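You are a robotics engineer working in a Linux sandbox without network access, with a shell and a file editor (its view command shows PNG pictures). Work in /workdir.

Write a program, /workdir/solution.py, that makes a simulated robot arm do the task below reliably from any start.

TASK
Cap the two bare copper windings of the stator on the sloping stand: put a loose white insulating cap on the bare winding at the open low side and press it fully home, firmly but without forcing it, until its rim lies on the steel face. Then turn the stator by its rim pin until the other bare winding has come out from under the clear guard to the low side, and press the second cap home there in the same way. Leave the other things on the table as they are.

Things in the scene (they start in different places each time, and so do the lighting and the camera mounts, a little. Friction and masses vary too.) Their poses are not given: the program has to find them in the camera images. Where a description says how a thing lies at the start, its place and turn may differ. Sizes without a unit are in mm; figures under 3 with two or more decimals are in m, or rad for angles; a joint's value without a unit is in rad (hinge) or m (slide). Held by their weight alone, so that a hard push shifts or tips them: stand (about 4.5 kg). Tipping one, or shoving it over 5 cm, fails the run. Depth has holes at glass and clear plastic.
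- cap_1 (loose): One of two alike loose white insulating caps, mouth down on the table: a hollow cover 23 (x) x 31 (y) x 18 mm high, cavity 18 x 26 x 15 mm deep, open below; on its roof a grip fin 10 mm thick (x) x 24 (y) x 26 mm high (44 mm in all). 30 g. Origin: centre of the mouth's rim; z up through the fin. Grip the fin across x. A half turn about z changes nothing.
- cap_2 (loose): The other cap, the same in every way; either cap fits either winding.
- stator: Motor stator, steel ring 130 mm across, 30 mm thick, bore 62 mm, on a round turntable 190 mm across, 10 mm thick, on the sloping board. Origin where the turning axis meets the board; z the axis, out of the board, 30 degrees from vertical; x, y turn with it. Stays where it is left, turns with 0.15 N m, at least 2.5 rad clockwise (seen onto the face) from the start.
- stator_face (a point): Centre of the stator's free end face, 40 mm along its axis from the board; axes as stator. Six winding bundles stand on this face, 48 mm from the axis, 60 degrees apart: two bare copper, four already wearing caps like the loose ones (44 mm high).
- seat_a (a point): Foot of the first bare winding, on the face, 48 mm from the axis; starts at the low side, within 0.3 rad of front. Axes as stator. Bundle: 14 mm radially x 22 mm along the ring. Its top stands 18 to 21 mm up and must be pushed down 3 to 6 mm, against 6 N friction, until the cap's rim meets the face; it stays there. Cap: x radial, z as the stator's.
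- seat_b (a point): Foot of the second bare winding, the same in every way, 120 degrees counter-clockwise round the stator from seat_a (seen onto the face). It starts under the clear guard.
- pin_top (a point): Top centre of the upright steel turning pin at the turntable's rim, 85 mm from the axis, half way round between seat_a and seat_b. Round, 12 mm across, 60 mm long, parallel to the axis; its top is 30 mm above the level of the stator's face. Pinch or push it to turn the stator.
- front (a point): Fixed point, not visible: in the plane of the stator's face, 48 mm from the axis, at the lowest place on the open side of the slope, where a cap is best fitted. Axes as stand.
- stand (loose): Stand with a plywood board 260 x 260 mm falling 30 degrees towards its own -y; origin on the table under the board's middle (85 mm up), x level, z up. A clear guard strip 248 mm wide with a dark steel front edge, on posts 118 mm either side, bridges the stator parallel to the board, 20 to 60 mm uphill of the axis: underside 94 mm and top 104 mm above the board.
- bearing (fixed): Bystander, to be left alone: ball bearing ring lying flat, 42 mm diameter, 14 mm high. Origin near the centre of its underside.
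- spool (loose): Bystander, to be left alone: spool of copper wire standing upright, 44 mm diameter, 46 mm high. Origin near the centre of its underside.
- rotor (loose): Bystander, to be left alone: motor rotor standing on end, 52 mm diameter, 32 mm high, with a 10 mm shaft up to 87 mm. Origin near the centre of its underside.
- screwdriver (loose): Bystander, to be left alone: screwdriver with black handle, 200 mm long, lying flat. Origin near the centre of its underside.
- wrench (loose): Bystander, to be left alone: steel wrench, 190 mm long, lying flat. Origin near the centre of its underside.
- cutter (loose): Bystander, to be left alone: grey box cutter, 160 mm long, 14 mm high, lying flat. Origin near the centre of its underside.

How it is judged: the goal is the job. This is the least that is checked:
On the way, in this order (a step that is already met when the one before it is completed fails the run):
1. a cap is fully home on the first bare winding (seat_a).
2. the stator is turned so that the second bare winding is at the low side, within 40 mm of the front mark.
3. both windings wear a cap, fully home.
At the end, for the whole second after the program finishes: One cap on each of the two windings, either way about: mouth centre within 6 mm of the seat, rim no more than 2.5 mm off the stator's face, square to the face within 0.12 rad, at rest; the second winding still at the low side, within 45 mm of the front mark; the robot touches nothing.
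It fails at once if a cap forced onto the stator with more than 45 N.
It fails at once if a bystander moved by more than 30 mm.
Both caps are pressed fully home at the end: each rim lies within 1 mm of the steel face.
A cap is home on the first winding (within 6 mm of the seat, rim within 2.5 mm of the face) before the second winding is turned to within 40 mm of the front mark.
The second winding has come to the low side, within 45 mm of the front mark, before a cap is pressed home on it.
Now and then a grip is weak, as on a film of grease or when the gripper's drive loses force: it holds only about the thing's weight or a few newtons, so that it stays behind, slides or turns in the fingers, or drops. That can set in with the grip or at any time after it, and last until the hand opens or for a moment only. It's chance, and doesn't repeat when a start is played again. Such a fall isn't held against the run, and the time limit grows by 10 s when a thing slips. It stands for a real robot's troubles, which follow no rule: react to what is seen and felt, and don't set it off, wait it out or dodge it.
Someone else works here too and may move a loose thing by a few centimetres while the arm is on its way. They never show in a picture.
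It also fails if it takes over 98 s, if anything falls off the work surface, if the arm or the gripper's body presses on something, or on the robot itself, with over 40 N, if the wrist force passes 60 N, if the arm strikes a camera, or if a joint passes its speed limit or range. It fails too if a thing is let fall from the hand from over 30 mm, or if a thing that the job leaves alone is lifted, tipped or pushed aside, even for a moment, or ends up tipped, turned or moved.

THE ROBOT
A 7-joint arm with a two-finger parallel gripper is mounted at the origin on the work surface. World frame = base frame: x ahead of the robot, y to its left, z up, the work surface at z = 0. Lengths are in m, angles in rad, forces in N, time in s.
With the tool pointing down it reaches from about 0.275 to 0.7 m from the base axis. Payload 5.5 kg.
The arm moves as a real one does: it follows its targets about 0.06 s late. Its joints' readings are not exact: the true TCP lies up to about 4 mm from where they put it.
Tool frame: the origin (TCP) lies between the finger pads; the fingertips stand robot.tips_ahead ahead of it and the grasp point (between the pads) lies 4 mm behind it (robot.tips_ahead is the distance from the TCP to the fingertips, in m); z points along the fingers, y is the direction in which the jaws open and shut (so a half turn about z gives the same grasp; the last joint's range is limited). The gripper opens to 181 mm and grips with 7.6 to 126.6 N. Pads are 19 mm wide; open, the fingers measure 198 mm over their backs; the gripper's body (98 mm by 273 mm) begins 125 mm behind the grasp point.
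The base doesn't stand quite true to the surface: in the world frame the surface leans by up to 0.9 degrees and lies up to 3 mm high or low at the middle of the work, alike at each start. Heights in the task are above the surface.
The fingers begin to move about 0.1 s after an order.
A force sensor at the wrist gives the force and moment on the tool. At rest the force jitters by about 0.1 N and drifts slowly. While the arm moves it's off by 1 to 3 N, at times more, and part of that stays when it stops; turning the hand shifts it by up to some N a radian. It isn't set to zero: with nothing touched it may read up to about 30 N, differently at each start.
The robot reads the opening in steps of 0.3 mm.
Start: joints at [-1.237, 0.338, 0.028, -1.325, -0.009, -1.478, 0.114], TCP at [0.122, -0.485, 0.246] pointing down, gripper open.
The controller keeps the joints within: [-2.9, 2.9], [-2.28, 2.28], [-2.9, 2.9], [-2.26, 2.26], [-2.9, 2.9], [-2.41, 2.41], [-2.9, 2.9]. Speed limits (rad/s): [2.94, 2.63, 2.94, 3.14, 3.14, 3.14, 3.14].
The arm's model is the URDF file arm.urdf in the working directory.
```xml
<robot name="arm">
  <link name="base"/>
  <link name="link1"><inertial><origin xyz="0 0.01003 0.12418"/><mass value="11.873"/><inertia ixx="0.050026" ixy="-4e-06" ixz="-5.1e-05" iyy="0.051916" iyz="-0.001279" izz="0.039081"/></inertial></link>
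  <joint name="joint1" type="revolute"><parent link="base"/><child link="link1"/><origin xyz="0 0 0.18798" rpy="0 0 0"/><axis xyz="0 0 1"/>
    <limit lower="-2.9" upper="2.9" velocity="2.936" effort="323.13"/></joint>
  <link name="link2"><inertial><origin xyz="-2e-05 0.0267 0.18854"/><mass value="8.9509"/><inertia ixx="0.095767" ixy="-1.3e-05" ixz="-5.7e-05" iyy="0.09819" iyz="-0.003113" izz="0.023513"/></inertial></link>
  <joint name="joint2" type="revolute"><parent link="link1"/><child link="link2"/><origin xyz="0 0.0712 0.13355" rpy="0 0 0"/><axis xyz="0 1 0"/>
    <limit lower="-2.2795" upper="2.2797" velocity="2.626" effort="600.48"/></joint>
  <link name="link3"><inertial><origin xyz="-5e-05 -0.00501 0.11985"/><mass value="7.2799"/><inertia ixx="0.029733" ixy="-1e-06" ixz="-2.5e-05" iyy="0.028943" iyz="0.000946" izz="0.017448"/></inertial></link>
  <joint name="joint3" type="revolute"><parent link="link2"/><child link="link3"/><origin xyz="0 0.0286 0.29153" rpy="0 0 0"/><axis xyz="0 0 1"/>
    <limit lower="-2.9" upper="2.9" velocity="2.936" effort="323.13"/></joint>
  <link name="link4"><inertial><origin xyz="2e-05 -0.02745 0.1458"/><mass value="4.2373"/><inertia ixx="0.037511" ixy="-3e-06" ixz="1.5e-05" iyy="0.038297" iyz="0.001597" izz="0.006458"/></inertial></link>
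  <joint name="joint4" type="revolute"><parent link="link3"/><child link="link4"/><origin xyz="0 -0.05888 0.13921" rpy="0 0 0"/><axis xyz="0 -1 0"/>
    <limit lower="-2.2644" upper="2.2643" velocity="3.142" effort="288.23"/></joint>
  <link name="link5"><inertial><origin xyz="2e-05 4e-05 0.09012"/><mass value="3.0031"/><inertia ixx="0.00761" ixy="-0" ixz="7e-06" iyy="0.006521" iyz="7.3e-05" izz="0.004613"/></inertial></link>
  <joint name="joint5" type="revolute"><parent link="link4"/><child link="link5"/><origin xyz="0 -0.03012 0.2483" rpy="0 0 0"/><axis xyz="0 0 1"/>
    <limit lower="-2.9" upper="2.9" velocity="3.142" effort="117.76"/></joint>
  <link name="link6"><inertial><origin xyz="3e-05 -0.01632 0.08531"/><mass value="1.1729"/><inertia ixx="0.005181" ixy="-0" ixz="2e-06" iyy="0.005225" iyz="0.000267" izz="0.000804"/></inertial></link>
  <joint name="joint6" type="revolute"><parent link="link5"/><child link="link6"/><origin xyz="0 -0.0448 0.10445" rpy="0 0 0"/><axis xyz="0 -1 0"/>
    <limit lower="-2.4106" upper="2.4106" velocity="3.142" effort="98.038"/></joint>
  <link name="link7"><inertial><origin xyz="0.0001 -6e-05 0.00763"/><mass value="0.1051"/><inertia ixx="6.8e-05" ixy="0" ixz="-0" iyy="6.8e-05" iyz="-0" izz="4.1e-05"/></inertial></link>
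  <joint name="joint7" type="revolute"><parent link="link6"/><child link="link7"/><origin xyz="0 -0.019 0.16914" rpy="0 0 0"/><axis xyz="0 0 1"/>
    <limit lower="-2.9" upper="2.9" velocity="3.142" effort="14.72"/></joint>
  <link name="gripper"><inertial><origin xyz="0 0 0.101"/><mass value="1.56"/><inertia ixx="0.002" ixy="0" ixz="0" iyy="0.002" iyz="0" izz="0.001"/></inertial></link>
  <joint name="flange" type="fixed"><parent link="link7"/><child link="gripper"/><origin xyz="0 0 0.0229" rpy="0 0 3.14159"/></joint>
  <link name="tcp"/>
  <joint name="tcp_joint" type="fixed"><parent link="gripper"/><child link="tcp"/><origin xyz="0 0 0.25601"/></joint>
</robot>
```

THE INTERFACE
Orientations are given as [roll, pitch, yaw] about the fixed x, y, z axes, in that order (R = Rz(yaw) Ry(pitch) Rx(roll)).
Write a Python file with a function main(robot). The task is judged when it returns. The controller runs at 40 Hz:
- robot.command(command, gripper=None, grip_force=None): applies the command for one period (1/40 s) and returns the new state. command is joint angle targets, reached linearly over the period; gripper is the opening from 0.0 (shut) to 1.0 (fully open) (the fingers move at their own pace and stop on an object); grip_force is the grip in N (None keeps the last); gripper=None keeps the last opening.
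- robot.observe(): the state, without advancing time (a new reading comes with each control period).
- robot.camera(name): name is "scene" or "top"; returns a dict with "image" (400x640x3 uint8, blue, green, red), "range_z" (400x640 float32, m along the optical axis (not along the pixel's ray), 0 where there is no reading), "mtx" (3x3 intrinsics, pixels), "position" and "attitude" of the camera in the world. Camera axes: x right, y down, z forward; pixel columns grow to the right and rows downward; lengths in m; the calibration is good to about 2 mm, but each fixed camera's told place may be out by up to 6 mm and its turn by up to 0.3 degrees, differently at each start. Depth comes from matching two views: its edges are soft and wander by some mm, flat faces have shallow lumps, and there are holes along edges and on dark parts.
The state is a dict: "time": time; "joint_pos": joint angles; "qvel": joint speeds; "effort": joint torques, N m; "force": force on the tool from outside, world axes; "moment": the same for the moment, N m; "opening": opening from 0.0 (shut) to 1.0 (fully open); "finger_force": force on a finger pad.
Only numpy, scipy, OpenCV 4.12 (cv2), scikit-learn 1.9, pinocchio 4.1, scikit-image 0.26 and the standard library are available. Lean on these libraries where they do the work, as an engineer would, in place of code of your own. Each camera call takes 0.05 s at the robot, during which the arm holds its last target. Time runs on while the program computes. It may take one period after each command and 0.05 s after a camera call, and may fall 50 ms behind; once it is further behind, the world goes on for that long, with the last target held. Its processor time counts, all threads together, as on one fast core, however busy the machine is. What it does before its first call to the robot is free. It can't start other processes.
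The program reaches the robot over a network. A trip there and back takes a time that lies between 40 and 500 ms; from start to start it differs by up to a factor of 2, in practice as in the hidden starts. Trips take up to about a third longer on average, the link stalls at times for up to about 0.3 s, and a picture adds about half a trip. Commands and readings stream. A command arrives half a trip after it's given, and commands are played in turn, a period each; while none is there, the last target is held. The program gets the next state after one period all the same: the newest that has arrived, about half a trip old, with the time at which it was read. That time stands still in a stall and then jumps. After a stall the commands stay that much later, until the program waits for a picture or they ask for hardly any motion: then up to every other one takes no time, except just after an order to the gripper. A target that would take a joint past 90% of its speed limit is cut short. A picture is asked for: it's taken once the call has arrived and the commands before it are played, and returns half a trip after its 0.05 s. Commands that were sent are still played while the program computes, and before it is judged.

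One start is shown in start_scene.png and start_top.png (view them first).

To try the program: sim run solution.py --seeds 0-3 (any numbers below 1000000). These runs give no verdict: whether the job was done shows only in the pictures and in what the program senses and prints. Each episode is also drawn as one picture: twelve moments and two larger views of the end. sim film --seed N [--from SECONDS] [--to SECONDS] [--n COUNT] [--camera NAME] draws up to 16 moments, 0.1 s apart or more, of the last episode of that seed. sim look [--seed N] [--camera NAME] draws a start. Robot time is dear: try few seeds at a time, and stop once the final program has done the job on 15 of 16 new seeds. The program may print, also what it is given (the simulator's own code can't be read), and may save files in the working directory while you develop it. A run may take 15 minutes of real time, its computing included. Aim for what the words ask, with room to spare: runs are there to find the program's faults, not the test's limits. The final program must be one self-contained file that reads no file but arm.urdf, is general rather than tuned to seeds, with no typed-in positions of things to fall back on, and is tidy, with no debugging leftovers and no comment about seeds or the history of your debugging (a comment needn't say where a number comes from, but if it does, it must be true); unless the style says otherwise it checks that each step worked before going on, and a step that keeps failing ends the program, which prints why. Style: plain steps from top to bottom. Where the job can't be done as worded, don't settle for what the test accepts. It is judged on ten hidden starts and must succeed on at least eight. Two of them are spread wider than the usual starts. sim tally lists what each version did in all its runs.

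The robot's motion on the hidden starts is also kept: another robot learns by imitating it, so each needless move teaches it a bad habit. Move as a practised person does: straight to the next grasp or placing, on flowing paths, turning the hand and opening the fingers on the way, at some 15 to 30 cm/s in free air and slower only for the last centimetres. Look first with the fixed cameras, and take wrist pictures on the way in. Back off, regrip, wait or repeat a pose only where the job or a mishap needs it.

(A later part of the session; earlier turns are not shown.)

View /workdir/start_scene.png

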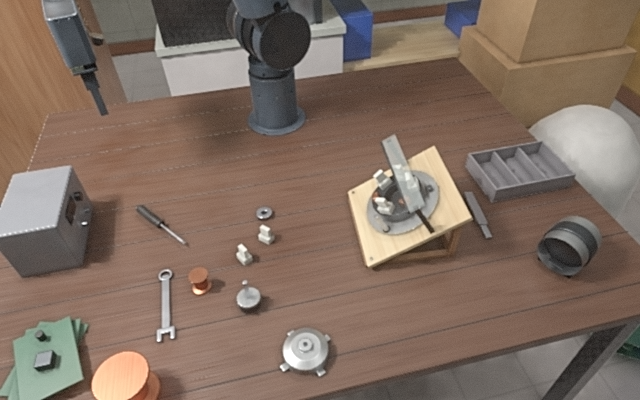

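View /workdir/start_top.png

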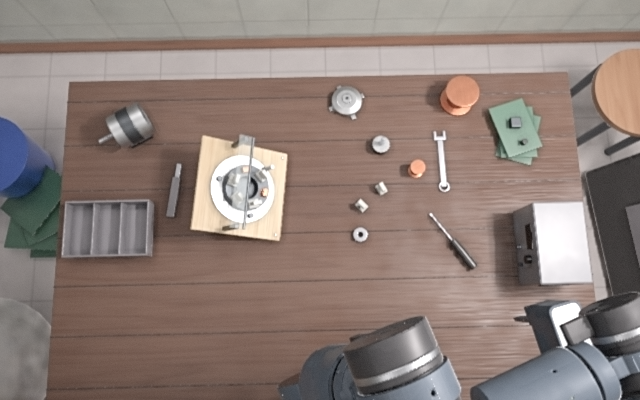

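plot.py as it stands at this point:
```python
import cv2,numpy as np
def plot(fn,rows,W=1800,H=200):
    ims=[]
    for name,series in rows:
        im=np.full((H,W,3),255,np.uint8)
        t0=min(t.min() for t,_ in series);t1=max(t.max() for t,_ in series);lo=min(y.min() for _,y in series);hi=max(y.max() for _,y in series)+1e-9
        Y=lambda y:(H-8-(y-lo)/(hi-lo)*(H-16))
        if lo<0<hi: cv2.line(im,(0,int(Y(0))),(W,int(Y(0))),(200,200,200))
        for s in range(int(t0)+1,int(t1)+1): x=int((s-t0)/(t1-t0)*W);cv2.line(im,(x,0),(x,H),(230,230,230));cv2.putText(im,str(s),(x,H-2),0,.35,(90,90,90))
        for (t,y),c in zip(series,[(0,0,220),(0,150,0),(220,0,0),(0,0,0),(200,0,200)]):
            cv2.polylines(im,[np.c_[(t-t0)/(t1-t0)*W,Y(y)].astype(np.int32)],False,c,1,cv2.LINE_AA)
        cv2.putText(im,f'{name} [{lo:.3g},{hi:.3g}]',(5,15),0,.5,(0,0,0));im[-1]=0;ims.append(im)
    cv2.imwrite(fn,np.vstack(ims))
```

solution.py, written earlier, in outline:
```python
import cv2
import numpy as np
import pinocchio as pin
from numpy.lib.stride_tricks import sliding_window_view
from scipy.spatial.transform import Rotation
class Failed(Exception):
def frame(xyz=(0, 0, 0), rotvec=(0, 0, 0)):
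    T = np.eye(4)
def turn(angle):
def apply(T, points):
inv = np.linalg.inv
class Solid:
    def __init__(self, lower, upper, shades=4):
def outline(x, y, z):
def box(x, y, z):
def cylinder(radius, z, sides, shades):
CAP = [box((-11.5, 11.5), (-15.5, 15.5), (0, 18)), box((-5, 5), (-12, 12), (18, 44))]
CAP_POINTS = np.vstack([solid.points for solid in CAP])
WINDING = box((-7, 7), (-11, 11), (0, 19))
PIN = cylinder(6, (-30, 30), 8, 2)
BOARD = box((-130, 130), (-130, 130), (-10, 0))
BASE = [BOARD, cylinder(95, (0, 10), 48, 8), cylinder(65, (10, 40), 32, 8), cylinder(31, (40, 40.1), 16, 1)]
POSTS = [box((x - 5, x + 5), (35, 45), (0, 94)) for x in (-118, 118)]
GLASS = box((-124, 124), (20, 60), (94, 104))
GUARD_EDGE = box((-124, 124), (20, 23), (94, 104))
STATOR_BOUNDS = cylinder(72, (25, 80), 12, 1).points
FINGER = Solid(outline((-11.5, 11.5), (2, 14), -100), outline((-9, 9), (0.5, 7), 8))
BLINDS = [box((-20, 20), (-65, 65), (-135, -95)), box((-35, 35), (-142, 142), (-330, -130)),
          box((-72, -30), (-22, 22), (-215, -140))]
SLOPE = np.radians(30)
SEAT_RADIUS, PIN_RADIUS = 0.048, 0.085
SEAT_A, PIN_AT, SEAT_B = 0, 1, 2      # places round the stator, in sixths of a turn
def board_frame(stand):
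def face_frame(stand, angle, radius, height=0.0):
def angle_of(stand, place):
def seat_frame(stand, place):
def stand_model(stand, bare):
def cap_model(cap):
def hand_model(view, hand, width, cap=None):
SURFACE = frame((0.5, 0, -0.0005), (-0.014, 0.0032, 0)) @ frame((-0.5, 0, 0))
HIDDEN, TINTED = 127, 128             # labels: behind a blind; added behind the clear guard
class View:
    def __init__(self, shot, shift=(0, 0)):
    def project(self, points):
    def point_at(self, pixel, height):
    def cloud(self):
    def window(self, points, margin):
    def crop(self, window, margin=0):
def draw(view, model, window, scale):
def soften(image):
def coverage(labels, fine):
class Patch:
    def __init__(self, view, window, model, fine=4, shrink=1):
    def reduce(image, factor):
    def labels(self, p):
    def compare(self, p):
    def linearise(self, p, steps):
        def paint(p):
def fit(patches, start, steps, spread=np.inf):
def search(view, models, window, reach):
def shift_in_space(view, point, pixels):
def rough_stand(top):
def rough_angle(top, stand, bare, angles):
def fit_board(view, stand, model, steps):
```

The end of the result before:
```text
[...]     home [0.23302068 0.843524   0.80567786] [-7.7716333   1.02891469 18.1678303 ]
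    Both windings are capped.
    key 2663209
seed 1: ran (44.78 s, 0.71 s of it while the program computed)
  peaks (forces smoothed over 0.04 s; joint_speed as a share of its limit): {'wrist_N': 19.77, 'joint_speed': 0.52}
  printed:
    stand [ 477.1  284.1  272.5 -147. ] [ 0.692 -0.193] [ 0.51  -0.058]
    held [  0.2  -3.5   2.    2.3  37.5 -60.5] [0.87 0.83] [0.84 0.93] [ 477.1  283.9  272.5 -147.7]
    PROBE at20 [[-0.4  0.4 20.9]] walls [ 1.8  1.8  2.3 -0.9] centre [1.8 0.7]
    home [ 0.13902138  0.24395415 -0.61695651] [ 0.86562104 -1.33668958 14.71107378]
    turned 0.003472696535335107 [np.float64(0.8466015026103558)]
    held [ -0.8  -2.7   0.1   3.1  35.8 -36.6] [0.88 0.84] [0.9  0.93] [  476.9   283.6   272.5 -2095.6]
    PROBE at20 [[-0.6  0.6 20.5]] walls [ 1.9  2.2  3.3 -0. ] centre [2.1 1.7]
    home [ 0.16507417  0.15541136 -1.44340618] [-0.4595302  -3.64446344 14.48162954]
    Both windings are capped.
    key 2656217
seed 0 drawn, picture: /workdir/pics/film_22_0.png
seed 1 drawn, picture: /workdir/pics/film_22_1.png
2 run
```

View /workdir/pics/film_22_0.png

```bash
cd /workdir; cat > t5.py <<'E'
import os,sys; os.environ['OPENBLAS_NUM_THREADS']='1'
from solution import *
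from plot import plot
import pickle
np.set_printoptions(precision=1,suppress=True,linewidth=200)
rows=[]
for k in sys.argv[1:]:
    LOG,PICS,EV=pickle.load(open(f'data/r_{k}.pkl','rb'))
    for ev in EV:
        print(ev['name'],round(ev['t0'],1),round(ev.get('t1',0),1),ev['offset']*1000,ev.get('offset1',np.zeros(3))*1000)
        if ev['name']=='press_home':
            stand,place,grip,n=ev['args'];seat=seat_frame(stand,place);L=LOG[ev['i0']:ev.get('i1')];t=np.arange(len(L))/40
            X=np.array([(inv(seat)@frame(ev['offset'])@forward(s['joint_pos'])@held_cap(grip))[:3,3] for q,g,s in L])*1000
            F=np.array([s['force'] for q,g,s in L])@seat[:3,:3];F-=F[0]
            rows+=[('x',[(t,X[:,0]),(t,X[:,1]),(t,X[:,2]/10)]),('F',[(t,F[:,i].clip(-8,8)) for i in range(3)])]
plot('a.png',rows)
E
python t5.py 2663209 2656217
```

View /workdir/a.png

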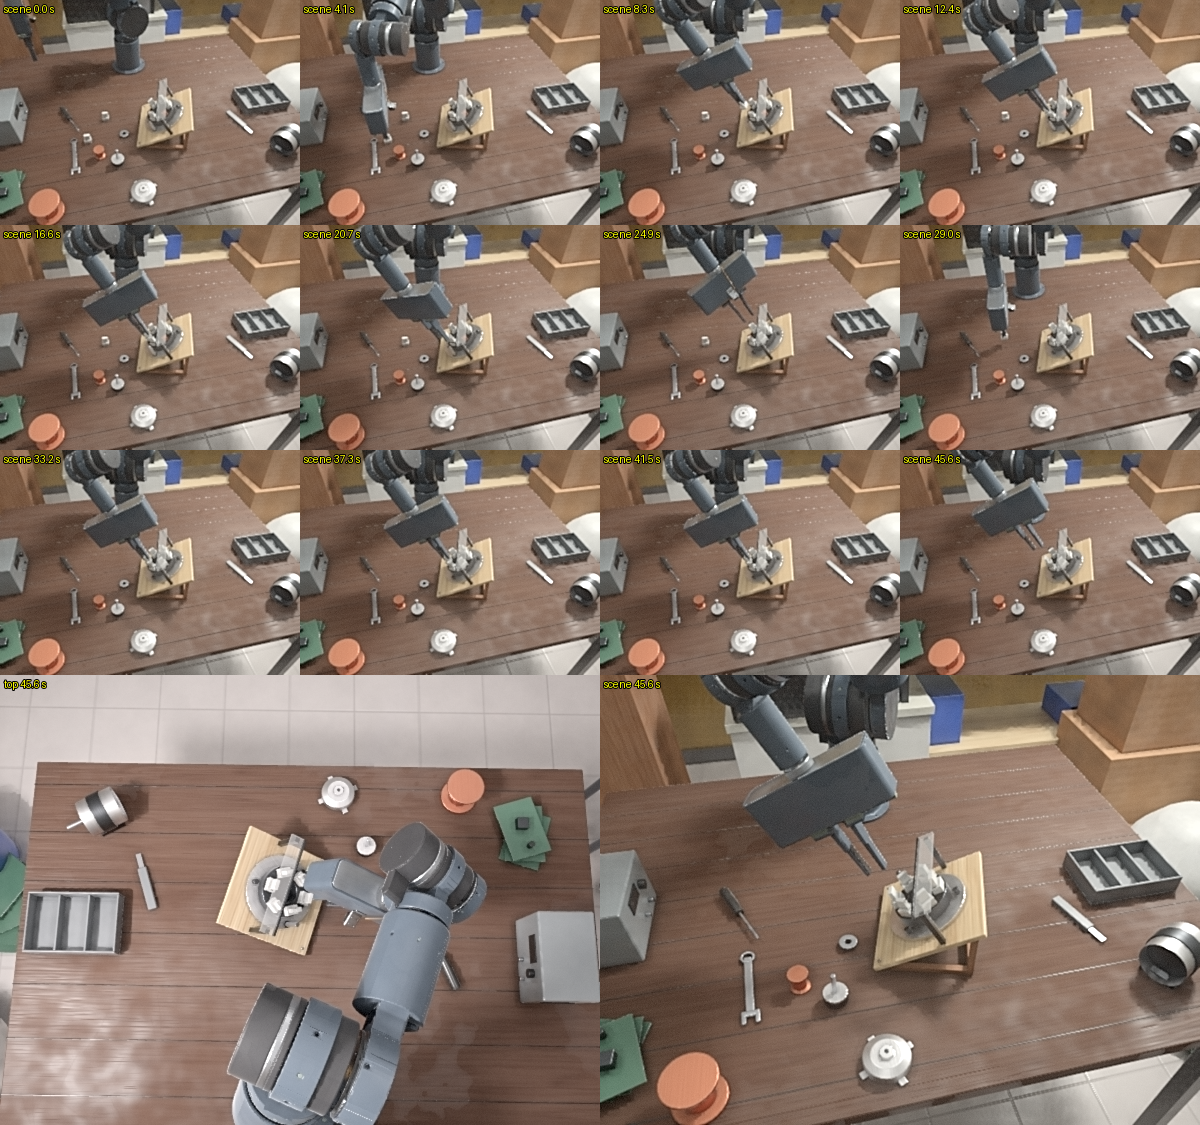

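```text
pick_up 0.5 4.9 [0. 0. 0.] [-3.  -2.3  0. ]
look_at_held_cap 7.3 8.0 [-3.  -2.3  0. ] [-3.  -0.7  0.4]
press_home 8.0 19.3 [-3.  -0.7  0.4] [-3.  -0.7  0.4]
turn_stator 19.6 23.9 [-3.  -0.7  0.4] [-3.  -0.7  0.4]
pick_up 23.9 28.1 [-3.  -0.7  0.4] [-4.7 -2.4  0.4]
look_at_held_cap 30.5 31.4 [-4.7 -2.4  0.4] [-3.2 -0.6  0.6]
press_home 31.4 42.6 [-3.2 -0.6  0.6] [-3.2 -0.6  0.6]
pick_up 0.5 5.5 [0. 0. 0.] [-0.4  4.3  0. ]
look_at_held_cap 8.5 9.1 [-0.4  4.3  0. ] [-0.2  0.7  2. ]
press_home 9.1 19.6 [-0.2  0.7  2. ] [-0.2  0.7  2. ]
turn_stator 19.9 23.9 [-0.2  0.7  2. ] [-0.2  0.7  2. ]
pick_up 23.9 28.0 [-0.2  0.7  2. ] [1. 3. 2.]
look_at_held_cap 30.3 31.0 [1. 3. 2.] [0.2 0.3 2.1]
press_home 31.0 41.9 [0.2 0.3 2.1] [0.2 0.3 2.1]
```

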